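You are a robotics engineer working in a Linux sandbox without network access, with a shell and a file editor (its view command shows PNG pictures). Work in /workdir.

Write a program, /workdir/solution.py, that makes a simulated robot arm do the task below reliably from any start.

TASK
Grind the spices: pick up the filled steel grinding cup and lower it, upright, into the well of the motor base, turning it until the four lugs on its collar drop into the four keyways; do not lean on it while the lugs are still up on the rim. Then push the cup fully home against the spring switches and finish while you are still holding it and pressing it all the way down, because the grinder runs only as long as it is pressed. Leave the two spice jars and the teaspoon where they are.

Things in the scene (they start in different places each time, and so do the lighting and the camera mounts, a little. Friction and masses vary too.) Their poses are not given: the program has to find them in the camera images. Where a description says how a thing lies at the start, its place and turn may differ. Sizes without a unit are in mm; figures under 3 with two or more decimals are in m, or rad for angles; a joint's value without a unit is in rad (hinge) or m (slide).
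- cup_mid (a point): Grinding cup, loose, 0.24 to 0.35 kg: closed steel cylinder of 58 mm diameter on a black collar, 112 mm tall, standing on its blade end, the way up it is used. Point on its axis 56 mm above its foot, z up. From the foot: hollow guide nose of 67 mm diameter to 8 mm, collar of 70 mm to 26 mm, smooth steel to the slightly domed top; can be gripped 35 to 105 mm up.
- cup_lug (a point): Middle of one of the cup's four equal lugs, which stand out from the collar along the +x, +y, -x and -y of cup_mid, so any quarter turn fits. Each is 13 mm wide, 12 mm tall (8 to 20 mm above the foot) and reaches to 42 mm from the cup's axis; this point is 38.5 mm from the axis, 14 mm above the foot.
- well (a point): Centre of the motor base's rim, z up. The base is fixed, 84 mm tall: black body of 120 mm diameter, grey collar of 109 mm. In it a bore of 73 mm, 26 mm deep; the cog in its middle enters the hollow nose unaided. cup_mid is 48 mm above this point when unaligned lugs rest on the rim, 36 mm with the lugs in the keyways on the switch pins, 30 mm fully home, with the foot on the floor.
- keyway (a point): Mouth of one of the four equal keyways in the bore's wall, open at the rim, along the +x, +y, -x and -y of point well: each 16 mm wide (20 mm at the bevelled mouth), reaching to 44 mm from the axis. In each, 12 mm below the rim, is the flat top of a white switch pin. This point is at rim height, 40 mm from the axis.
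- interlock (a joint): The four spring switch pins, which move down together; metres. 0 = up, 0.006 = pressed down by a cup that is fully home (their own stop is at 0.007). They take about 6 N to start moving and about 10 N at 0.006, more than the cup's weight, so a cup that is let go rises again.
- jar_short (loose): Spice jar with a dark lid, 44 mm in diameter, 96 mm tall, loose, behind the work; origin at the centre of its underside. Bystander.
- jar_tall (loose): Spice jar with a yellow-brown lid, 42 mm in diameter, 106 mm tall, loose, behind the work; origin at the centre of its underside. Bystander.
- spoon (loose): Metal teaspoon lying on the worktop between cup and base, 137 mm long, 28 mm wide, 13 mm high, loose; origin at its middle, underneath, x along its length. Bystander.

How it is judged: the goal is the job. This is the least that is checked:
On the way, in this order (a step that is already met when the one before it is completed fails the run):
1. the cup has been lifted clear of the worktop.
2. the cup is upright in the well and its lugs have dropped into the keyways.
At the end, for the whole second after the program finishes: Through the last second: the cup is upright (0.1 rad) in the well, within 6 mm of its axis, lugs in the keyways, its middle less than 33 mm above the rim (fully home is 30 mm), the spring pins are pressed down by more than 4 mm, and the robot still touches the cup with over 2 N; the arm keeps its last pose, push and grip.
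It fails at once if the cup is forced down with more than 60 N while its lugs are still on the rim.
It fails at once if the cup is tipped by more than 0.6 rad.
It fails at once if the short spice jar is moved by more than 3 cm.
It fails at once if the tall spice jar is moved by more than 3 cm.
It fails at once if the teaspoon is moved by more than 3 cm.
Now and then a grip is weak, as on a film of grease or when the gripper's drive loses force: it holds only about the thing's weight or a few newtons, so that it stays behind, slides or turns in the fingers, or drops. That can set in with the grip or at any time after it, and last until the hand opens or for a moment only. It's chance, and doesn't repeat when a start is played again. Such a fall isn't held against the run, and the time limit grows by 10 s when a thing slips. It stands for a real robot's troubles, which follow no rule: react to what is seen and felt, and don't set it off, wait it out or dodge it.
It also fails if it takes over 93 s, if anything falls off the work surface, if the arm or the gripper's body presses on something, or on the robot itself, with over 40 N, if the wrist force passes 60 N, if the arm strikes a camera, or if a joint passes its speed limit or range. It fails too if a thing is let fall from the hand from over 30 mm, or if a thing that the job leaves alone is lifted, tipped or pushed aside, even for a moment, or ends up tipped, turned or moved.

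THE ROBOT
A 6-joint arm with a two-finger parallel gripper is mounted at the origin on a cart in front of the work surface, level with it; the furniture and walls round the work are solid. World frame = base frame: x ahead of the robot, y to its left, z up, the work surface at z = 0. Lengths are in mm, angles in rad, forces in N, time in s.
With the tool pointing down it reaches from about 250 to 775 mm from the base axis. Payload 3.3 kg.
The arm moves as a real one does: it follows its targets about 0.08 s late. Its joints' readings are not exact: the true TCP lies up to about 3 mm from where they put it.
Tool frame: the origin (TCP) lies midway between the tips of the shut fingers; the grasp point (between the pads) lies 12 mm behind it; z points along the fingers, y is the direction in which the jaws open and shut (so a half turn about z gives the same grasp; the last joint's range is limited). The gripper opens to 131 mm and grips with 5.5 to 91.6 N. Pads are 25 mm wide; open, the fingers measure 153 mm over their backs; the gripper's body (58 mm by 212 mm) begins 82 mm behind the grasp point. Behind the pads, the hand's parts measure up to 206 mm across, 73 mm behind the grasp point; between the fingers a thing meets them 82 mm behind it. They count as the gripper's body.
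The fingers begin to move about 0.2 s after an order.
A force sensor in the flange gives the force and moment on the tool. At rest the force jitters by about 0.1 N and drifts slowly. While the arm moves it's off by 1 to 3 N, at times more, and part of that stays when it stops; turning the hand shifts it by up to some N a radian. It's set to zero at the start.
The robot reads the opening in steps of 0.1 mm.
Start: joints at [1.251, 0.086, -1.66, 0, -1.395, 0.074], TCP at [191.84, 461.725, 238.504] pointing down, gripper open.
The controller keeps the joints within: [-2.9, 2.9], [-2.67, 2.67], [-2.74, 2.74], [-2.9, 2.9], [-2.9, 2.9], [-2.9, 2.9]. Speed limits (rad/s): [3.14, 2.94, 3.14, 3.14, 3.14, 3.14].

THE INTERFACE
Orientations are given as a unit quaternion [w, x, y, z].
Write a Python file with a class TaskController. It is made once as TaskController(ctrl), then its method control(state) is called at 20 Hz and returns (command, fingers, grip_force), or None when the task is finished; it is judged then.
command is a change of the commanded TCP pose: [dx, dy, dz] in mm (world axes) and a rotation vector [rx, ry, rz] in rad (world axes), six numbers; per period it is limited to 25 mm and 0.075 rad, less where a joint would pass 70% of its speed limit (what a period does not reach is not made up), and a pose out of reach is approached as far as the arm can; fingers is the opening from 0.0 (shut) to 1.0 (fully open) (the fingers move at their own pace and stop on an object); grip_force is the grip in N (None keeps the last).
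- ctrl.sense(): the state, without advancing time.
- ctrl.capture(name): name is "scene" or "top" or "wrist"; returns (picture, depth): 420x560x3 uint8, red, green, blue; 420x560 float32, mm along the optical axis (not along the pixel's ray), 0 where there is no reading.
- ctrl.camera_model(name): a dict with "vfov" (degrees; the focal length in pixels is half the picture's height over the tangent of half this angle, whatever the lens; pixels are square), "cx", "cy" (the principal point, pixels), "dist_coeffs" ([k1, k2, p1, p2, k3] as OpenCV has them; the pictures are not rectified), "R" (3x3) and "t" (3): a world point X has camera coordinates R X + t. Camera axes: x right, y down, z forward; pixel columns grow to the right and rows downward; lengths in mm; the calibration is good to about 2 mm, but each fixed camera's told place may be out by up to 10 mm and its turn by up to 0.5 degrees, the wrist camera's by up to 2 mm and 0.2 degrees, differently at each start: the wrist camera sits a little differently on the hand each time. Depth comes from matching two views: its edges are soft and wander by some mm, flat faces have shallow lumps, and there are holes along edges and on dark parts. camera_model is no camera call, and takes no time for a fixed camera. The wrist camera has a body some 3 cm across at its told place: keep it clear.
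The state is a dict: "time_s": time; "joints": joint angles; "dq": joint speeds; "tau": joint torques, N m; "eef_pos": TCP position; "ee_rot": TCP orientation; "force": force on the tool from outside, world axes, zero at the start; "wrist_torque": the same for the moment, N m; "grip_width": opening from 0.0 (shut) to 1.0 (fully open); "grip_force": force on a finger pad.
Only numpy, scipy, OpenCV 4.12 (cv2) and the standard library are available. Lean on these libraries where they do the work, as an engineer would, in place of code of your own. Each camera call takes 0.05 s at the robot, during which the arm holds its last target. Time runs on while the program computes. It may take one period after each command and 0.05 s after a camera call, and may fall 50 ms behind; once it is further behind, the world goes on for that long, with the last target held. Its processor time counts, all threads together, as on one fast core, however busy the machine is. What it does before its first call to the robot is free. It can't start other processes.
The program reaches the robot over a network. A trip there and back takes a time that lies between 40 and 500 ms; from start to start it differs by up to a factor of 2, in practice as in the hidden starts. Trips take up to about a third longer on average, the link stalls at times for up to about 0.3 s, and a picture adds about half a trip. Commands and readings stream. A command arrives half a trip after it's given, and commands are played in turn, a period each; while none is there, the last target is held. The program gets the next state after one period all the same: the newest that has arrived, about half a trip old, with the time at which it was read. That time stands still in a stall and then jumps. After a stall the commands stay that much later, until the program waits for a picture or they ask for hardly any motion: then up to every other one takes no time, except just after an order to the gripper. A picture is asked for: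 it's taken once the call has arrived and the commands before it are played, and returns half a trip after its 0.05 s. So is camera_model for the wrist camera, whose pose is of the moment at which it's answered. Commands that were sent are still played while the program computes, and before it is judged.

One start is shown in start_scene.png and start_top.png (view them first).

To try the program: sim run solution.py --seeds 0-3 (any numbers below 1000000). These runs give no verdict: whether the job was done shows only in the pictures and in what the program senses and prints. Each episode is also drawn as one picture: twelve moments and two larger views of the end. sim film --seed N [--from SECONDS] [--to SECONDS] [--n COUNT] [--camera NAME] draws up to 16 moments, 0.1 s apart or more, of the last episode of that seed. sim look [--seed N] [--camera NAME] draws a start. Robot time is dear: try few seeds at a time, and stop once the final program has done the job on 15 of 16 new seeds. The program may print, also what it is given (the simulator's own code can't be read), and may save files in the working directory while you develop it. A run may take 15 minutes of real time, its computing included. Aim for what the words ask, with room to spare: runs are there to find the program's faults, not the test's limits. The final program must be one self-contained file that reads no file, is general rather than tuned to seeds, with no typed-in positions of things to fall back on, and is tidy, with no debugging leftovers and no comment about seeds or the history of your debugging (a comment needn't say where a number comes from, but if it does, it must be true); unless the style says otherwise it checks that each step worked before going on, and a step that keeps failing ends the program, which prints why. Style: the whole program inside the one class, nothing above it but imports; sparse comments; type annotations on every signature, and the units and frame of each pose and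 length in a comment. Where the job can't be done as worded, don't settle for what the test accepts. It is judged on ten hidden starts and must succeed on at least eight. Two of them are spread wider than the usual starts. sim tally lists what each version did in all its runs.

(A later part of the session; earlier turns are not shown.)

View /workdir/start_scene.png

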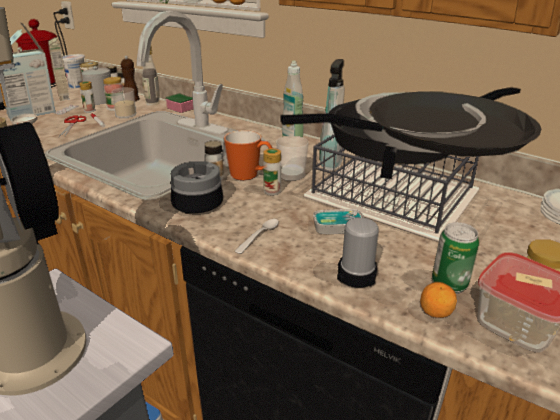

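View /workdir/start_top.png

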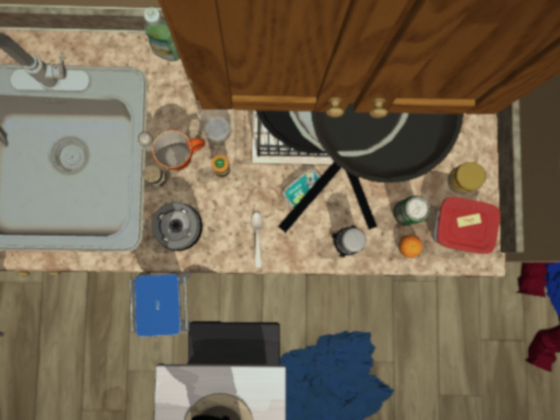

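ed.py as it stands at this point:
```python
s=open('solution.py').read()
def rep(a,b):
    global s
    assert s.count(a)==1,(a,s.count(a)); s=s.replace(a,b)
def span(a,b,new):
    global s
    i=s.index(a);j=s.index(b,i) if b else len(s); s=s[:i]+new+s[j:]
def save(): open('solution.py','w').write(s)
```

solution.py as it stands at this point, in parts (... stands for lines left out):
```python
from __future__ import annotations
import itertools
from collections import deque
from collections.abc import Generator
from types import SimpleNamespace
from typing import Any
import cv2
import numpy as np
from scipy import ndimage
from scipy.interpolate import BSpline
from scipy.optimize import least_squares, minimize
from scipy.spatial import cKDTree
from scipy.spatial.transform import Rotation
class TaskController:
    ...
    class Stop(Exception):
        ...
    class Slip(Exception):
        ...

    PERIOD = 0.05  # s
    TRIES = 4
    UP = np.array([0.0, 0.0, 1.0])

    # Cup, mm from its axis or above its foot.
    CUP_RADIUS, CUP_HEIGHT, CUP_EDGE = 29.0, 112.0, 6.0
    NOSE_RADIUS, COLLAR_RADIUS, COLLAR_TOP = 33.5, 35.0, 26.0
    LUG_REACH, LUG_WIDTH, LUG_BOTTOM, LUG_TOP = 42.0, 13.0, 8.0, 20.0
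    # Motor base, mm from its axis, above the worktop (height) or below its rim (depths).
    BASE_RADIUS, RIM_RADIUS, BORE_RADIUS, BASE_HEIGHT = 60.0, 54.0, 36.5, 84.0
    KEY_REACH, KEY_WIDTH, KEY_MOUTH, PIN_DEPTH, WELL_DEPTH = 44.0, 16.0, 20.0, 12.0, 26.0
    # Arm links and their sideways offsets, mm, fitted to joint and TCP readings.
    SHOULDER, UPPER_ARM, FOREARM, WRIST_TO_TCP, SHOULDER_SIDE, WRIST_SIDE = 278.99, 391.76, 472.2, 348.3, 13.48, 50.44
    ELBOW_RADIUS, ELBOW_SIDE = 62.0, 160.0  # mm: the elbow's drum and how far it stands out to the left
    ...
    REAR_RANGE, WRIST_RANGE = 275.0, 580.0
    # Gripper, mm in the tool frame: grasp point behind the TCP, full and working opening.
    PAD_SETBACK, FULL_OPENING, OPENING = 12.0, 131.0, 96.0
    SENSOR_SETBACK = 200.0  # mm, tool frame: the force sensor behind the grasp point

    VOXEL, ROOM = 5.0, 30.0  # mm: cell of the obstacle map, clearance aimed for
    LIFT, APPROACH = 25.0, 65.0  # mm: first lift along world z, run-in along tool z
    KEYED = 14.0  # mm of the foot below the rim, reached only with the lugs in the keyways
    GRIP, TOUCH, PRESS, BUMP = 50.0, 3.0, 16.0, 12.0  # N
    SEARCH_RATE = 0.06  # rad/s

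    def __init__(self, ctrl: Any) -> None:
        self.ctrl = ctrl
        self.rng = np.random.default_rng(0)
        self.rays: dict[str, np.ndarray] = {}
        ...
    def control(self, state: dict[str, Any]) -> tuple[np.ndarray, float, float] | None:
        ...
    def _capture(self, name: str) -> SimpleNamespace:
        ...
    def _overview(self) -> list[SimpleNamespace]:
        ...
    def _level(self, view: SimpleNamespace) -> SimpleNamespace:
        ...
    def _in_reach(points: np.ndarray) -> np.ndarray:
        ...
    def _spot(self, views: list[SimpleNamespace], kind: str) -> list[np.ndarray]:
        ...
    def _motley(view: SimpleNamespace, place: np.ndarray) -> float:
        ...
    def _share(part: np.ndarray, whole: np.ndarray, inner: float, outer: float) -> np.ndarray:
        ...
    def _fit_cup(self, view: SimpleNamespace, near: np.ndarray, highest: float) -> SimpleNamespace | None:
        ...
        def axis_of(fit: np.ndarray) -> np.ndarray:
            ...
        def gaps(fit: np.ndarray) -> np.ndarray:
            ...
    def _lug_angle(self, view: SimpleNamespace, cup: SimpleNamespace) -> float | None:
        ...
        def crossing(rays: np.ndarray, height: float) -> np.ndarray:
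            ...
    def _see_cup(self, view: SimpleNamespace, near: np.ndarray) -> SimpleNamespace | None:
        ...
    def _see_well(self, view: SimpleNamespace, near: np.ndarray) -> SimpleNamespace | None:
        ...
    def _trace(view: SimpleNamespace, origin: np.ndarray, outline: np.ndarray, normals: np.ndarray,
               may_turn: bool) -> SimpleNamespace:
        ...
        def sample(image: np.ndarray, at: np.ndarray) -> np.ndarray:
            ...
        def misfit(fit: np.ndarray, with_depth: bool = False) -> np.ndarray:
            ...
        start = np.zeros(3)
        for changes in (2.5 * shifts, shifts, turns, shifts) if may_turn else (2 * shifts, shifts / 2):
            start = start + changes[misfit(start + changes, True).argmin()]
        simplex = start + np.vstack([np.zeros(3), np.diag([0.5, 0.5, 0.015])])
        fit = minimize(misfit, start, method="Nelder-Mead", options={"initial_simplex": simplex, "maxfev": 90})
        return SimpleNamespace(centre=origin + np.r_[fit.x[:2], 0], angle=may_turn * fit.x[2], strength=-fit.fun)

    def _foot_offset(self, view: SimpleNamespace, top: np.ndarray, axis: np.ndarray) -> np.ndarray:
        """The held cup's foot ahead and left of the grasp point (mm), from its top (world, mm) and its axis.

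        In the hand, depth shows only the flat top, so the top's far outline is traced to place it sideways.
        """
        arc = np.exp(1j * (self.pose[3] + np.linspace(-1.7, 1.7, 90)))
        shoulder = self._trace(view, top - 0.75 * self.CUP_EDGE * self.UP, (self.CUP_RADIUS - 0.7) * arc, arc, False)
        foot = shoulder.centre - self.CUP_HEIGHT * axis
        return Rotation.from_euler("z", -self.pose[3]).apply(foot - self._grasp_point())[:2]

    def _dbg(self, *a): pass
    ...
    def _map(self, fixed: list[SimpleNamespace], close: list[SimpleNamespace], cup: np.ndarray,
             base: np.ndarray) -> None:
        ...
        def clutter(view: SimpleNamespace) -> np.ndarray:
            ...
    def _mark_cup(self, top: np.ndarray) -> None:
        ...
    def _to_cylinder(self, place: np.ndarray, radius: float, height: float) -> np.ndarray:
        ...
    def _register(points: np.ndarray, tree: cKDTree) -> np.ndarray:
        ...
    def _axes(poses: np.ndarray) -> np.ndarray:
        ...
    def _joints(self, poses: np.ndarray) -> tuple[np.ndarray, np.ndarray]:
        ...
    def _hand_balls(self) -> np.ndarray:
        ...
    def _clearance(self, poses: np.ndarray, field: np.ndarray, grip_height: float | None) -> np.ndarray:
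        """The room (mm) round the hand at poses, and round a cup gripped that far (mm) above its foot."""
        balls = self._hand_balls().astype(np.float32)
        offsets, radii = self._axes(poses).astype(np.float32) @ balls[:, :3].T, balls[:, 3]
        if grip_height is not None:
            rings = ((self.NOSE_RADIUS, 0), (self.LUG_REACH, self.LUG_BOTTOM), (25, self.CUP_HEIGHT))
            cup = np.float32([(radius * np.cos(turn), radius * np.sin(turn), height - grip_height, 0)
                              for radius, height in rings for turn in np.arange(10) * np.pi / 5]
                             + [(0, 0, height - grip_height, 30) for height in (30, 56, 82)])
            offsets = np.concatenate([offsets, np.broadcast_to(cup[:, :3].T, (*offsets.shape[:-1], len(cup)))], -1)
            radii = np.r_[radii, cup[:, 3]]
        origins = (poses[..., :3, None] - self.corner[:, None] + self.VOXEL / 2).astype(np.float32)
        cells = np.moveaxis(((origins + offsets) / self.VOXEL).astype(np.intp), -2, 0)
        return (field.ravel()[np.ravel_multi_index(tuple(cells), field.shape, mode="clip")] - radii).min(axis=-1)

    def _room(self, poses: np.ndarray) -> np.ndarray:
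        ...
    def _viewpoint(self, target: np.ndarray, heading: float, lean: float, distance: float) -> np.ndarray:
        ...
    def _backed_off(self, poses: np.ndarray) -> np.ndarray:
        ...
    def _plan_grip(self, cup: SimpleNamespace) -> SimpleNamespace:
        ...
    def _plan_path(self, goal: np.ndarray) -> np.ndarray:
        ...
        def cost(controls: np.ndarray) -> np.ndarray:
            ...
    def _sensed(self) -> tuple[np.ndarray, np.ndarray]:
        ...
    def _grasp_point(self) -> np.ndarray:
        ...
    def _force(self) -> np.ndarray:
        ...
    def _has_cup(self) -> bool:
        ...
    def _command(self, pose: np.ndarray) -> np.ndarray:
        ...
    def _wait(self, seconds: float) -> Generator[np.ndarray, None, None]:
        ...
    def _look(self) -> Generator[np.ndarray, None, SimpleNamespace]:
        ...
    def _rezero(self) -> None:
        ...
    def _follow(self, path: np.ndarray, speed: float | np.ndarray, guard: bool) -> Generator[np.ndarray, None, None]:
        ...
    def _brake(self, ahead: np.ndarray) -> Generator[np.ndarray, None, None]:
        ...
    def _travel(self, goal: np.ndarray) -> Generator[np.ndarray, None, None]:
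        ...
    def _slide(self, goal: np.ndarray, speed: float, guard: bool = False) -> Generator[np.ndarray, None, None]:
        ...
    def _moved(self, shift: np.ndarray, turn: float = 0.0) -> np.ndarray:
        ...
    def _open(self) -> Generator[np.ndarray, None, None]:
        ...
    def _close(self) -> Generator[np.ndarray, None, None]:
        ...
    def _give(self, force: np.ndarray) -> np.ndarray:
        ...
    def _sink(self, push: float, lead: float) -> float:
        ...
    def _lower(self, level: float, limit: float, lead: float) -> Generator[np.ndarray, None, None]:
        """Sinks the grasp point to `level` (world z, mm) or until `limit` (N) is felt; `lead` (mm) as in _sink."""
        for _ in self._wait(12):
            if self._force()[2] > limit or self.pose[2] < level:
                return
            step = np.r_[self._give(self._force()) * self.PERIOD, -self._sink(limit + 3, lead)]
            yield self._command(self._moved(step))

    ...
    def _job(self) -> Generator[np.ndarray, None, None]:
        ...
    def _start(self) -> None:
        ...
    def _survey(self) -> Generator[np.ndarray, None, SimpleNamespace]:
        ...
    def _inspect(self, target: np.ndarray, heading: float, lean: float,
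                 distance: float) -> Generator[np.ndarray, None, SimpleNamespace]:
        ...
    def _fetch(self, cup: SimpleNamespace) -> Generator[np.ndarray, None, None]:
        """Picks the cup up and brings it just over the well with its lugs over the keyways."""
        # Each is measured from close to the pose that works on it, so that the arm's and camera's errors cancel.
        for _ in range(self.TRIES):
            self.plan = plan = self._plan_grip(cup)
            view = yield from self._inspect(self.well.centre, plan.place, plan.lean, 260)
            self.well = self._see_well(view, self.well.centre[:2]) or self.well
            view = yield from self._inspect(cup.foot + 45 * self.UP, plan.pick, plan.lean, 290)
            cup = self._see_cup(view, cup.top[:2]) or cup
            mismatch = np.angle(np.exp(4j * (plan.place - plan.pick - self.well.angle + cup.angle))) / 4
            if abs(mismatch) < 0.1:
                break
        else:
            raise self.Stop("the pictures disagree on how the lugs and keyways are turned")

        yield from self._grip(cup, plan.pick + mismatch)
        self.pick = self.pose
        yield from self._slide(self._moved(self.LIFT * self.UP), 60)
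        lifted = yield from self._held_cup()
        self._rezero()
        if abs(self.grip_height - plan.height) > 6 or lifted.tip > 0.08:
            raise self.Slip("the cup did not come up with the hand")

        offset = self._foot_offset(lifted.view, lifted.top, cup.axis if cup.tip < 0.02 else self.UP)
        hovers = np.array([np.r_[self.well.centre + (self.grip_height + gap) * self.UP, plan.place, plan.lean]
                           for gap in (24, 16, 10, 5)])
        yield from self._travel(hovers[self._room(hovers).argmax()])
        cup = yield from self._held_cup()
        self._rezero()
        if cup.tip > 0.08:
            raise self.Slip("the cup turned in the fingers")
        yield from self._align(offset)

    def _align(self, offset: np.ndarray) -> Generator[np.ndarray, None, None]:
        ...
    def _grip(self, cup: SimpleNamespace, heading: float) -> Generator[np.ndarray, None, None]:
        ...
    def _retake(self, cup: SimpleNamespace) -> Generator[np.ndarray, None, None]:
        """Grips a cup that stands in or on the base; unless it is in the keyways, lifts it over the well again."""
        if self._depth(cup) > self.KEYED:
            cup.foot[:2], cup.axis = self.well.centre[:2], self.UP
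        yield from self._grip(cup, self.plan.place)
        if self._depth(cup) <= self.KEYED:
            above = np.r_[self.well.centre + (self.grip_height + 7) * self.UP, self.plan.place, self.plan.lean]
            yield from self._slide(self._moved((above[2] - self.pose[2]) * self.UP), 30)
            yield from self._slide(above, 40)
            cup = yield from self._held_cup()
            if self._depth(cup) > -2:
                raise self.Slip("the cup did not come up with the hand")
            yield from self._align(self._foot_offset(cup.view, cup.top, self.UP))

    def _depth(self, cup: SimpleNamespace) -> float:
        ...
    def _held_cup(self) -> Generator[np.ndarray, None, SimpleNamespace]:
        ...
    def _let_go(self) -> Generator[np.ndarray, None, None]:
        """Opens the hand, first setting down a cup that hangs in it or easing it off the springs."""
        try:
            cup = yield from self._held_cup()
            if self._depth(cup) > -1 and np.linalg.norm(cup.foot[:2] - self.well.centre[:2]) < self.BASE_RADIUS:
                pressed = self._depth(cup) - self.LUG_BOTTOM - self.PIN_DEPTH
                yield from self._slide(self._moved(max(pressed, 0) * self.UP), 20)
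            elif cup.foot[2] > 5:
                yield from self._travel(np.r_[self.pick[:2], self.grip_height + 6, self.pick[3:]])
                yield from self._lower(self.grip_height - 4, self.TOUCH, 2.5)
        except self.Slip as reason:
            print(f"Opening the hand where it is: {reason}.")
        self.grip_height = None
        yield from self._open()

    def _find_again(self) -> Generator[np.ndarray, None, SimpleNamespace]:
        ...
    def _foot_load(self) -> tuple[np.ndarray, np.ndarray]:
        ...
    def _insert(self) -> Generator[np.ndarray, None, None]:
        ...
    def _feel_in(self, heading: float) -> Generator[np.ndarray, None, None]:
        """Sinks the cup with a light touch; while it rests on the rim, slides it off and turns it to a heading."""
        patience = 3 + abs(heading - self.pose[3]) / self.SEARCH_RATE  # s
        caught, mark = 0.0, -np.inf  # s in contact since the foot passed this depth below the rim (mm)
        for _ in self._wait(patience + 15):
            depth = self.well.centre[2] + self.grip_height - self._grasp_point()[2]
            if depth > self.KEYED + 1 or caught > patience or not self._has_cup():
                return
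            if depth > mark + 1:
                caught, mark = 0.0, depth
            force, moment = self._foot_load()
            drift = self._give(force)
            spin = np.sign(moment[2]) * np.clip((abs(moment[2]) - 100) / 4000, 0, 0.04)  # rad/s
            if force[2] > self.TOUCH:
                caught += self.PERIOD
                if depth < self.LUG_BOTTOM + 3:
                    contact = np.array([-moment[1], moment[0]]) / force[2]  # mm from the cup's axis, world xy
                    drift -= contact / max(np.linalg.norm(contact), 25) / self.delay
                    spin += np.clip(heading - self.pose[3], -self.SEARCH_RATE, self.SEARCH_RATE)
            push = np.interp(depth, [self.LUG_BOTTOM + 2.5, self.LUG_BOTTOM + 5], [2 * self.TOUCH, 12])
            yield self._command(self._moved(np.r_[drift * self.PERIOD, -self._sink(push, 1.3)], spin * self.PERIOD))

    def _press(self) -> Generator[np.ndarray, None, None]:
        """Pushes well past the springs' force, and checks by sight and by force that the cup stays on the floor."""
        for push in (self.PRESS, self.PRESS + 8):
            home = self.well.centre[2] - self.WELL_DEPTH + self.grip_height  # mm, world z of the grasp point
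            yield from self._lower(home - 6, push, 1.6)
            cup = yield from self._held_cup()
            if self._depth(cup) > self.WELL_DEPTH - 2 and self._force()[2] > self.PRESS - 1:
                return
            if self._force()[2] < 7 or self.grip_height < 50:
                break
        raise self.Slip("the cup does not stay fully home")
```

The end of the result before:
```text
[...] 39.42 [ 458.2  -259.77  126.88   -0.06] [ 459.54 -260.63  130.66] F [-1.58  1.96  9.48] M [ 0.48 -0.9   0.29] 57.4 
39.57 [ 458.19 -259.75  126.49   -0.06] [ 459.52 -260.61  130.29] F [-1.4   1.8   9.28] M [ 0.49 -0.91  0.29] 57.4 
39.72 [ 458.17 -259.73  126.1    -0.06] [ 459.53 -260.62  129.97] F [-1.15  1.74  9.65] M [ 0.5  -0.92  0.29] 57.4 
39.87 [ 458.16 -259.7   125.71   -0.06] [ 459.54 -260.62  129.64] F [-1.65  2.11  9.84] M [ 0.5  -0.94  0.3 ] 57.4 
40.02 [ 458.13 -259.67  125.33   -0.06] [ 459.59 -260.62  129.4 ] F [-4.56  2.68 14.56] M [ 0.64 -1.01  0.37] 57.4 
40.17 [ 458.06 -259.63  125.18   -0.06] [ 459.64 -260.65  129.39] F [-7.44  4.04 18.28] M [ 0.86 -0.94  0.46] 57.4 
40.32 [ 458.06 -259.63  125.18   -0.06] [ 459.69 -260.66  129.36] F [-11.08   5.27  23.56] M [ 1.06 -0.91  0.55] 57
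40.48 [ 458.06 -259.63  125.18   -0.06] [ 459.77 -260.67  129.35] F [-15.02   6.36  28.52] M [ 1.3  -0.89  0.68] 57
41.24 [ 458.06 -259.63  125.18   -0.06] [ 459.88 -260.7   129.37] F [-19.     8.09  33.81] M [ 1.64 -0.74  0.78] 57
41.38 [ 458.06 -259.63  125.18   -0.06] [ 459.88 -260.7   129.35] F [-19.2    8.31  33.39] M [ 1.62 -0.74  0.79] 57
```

```bash
cd /workdir; python3 - <<'E'
from ed import *
span("    def _foot_offset(","    def _dbg",'''    def _offset(self, cup: SimpleNamespace) -> np.ndarray:
        """How far the held cup's axis is ahead and left of the grasp point (mm, along and across the heading).

        In the hand, depth shows only the flat top, so the top's far outline is traced to place it sideways.
        """
        arc = np.exp(1j * (self.pose[3] + np.linspace(-1.7, 1.7, 90)))
        edge = self._trace(cup.view, cup.top - self.OUTLINE_DROP * self.UP, self.OUTLINE_RADIUS * arc, arc, False)
        return Rotation.from_euler("z", -self.pose[3]).apply(edge.centre - self._grasp_point())[:2]

''')
rep("    NOSE_RADIUS,","    OUTLINE_RADIUS, OUTLINE_DROP = 28.3, 4.5  # mm: the rounded top's outline, from the axis and below the top\n    NOSE_RADIUS,")
rep("self._foot_offset(lifted.view, lifted.top, cup.axis if cup.tip < 0.02 else self.UP)","self._offset(lifted)")
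rep("self._foot_offset(cup.view, cup.top, self.UP)","self._offset(cup)")
rep("if self._force()[2] > limit or self.pose[2] < level:","if self._force()[2] > limit or self._grasp_point()[2] < level:")
rep("""            yield from self._lower(home - 6, push, 1.6)
""","""            yield from self._lower(home + 3.5, push, 1.6)
            yield from self._lower(home - 2.5, push, 0.6)
""")
rep("(self.PRESS, self.PRESS + 8)","(self.PRESS, self.PRESS + 4)")
rep("50.0, 3.0, 16.0,","50.0, 3.0, 15.0,")
rep("self._sink(limit + 3, lead)","self._sink(limit + 5, lead)")
rep("self._sink(push, 1.3)","self._sink(push, 1.15)")
rep("drift -= contact /","drift -= 0.7 * contact /")
rep("self._wait(patience + 15)","self._wait(patience + 20)")
rep("self.grip_height - 4, self.TOUCH, 2.5","self.grip_height - 4, self.TOUCH - 1, 1.6")
rep("self.grip_height + 6, self.pick","self.grip_height + 3, self.pick")
save()
E
cat solution.py devtail.py > dev.py; sim run dev.py --seeds 10,17,24,26
```

```text
seed 10: ran (21.73 s, 1.6 s of it while the program computed)
  peaks (forces smoothed over 0.04 s; joint_speed as a share of its limit): {'wrist_N': 3.62, 'joint_speed': 0.45}
  printed:
    [9.2] well [ 479.954 -351.556   83.739] -33.68458870154427 0.6589119609392939
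    [9.2] plan namespace(merit=-14.537004937642784, lean=0.82, height=74.0, pick=0.39269908169872414, place=0.45056392491459696, rooms=(38.078865, 26.051247))
    [11.8] well [ 478.961 -352.144   83.763] -32.663493834867424 0.6553293221979131
    [19.8] held 75.1 0.013 depth 60.0 F [-0.07  -0.332 -3.052] at [527.37   40.278  98.895]
    Stopped: there is no clear way for the arm.
    /workdir/data/r_19660_2320.pkl delay 0.7
seed 17: ran (49.95 s, 1.51 s of it while the program computed)
  peaks (forces smoothed over 0.04 s; joint_speed as a share of its limit): {'wrist_N': 18.33, 'joint_speed': 0.47}
  printed:
    [9.0] well [ 491.407 -283.079   84.428] -11.766533924675702 0.7459041489849887
    [9.0] plan namespace(merit=-42.44219771859099, lean=0.82, height=62.0, pick=-1.3744467859455345, place=-0.14864155784338565, rooms=(48.218254, 15.284271))
    [11.2] well [ 489.889 -284.348   84.234] -14.06924033402898 0.7086302153776485
    [20.6] held 62.4 0.006 depth 58.6 F [-0.31  -0.178 -3.304] at [422.186   2.006  88.035]
    [26.2] held 65.3 0.011 depth -7.1 F [0.657 1.784 0.341] at [ 489.771 -284.654  156.695]
    [26.2] offset [0.632 0.548]
    [27.1] insert [ 489.183 -284.796  152.556   -0.149    0.82 ]
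    [39.2] held 65.2 0.004 depth 16.2 F [ 8.61  -1.806  5.73 ] at [ 491.108 -283.145  133.248]
    [47.3] held 65.2 0.006 depth 25.1 F [-7.525  3.432 18.889] at [ 492.315 -283.794  124.347]
    The cup is held fully home.
    [48.3] after1s [-7.523  3.644 18.993]
    /workdir/data/r_19679_2325.pkl delay 0.56
seed 24: ran (49.69 s, 1.49 s of it while the program computed)
  peaks (forces smoothed over 0.04 s; joint_speed as a share of its limit): {'wrist_N': 16.51, 'joint_speed': 0.49}
  printed:
    [9.0] well [554.42   23.47   81.655] 1.2013941513521182 0.7254831628485237
    [9.0] plan namespace(merit=-22.888462595314255, lean=0.82, height=62.0, pick=-0.19634954084936207, place=-1.0567725295512007, rooms=(23.385391, 40.38539))
    [12.0] well [554.466  19.992  83.307] -0.5112419038314638 0.7283304290837931
    [21.1] held 61.4 0.007 depth 57.8 F [ 0.265  0.099 -2.99 ] at [ 526.283 -309.967   86.884]
    [27.9] held 61.4 0.008 depth -24.0 F [ 1.203 -0.159  1.215] at [554.383  19.918 168.703]
    [27.9] offset [-1.697  1.832]
    [29.3] insert [553.705  17.614 147.731  -1.057   0.82 ]
    [39.6] held 61.4 0.007 depth 15.9 F [0.018 0.11  0.448] at [553.771  17.699 128.847]
    [47.0] held 61.4 0.006 depth 26.1 F [-7.034  3.691 17.348] at [553.976  17.343 118.565]
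    The cup is held fully home.
    [48.0] after1s [-6.813  3.487 17.324]
    /workdir/data/r_19681_2322.pkl delay 0.57
seed 26: ran (47.58 s, 1.72 s of it while the program computed)
  peaks (forces smoothed over 0.04 s; joint_speed as a share of its limit): {'wrist_N': 16.74, 'joint_speed': 0.45}
  printed:
    [8.9] well [ 438.409 -279.748   81.323] 17.908647826929297 0.7154822185712187
    [8.9] plan namespace(merit=-21.291436149225987, lean=0.55, height=86.0, pick=0.5235987755982988, place=-0.24594049147814157, rooms=(20.615528, 32.01562))
    [11.0] well [ 437.29  -279.875   79.816] 20.13087154040894 0.7159342209268668
    [19.5] held 84.9 0.014 depth 56.9 F [ 0.14  -0.132 -2.808] at [606.052  14.567 107.776]
    [24.9] held 84.8 0.006 depth -23.7 F [-0.08  -1.138  0.439] at [ 437.235 -279.879  188.293]
    [24.9] offset [-2.007  1.   ]
    [26.3] insert [ 438.993 -281.333  167.585   -0.246    0.55 ]
    [38.5] held 84.9 0.005 depth 16.1 F [-0.266 -0.353 -0.274] at [ 439.061 -281.237  148.563]
    [44.9] held 84.8 0.007 depth 24.5 F [-5.838  1.878 18.521] at [ 439.534 -281.557  140.087]
    The cup is held fully home.
    [45.9] after1s [-6.104  1.853 18.526]
    /workdir/data/r_19678_2324.pkl delay 0.65
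seed 10 drawn, picture: /workdir/pics/film_23_10.png
seed 17 drawn, picture: /workdir/pics/film_23_17.png
seed 24 drawn, picture: /workdir/pics/film_23_24.png
seed 26 drawn, picture: /workdir/pics/film_23_26.png
4 run
```

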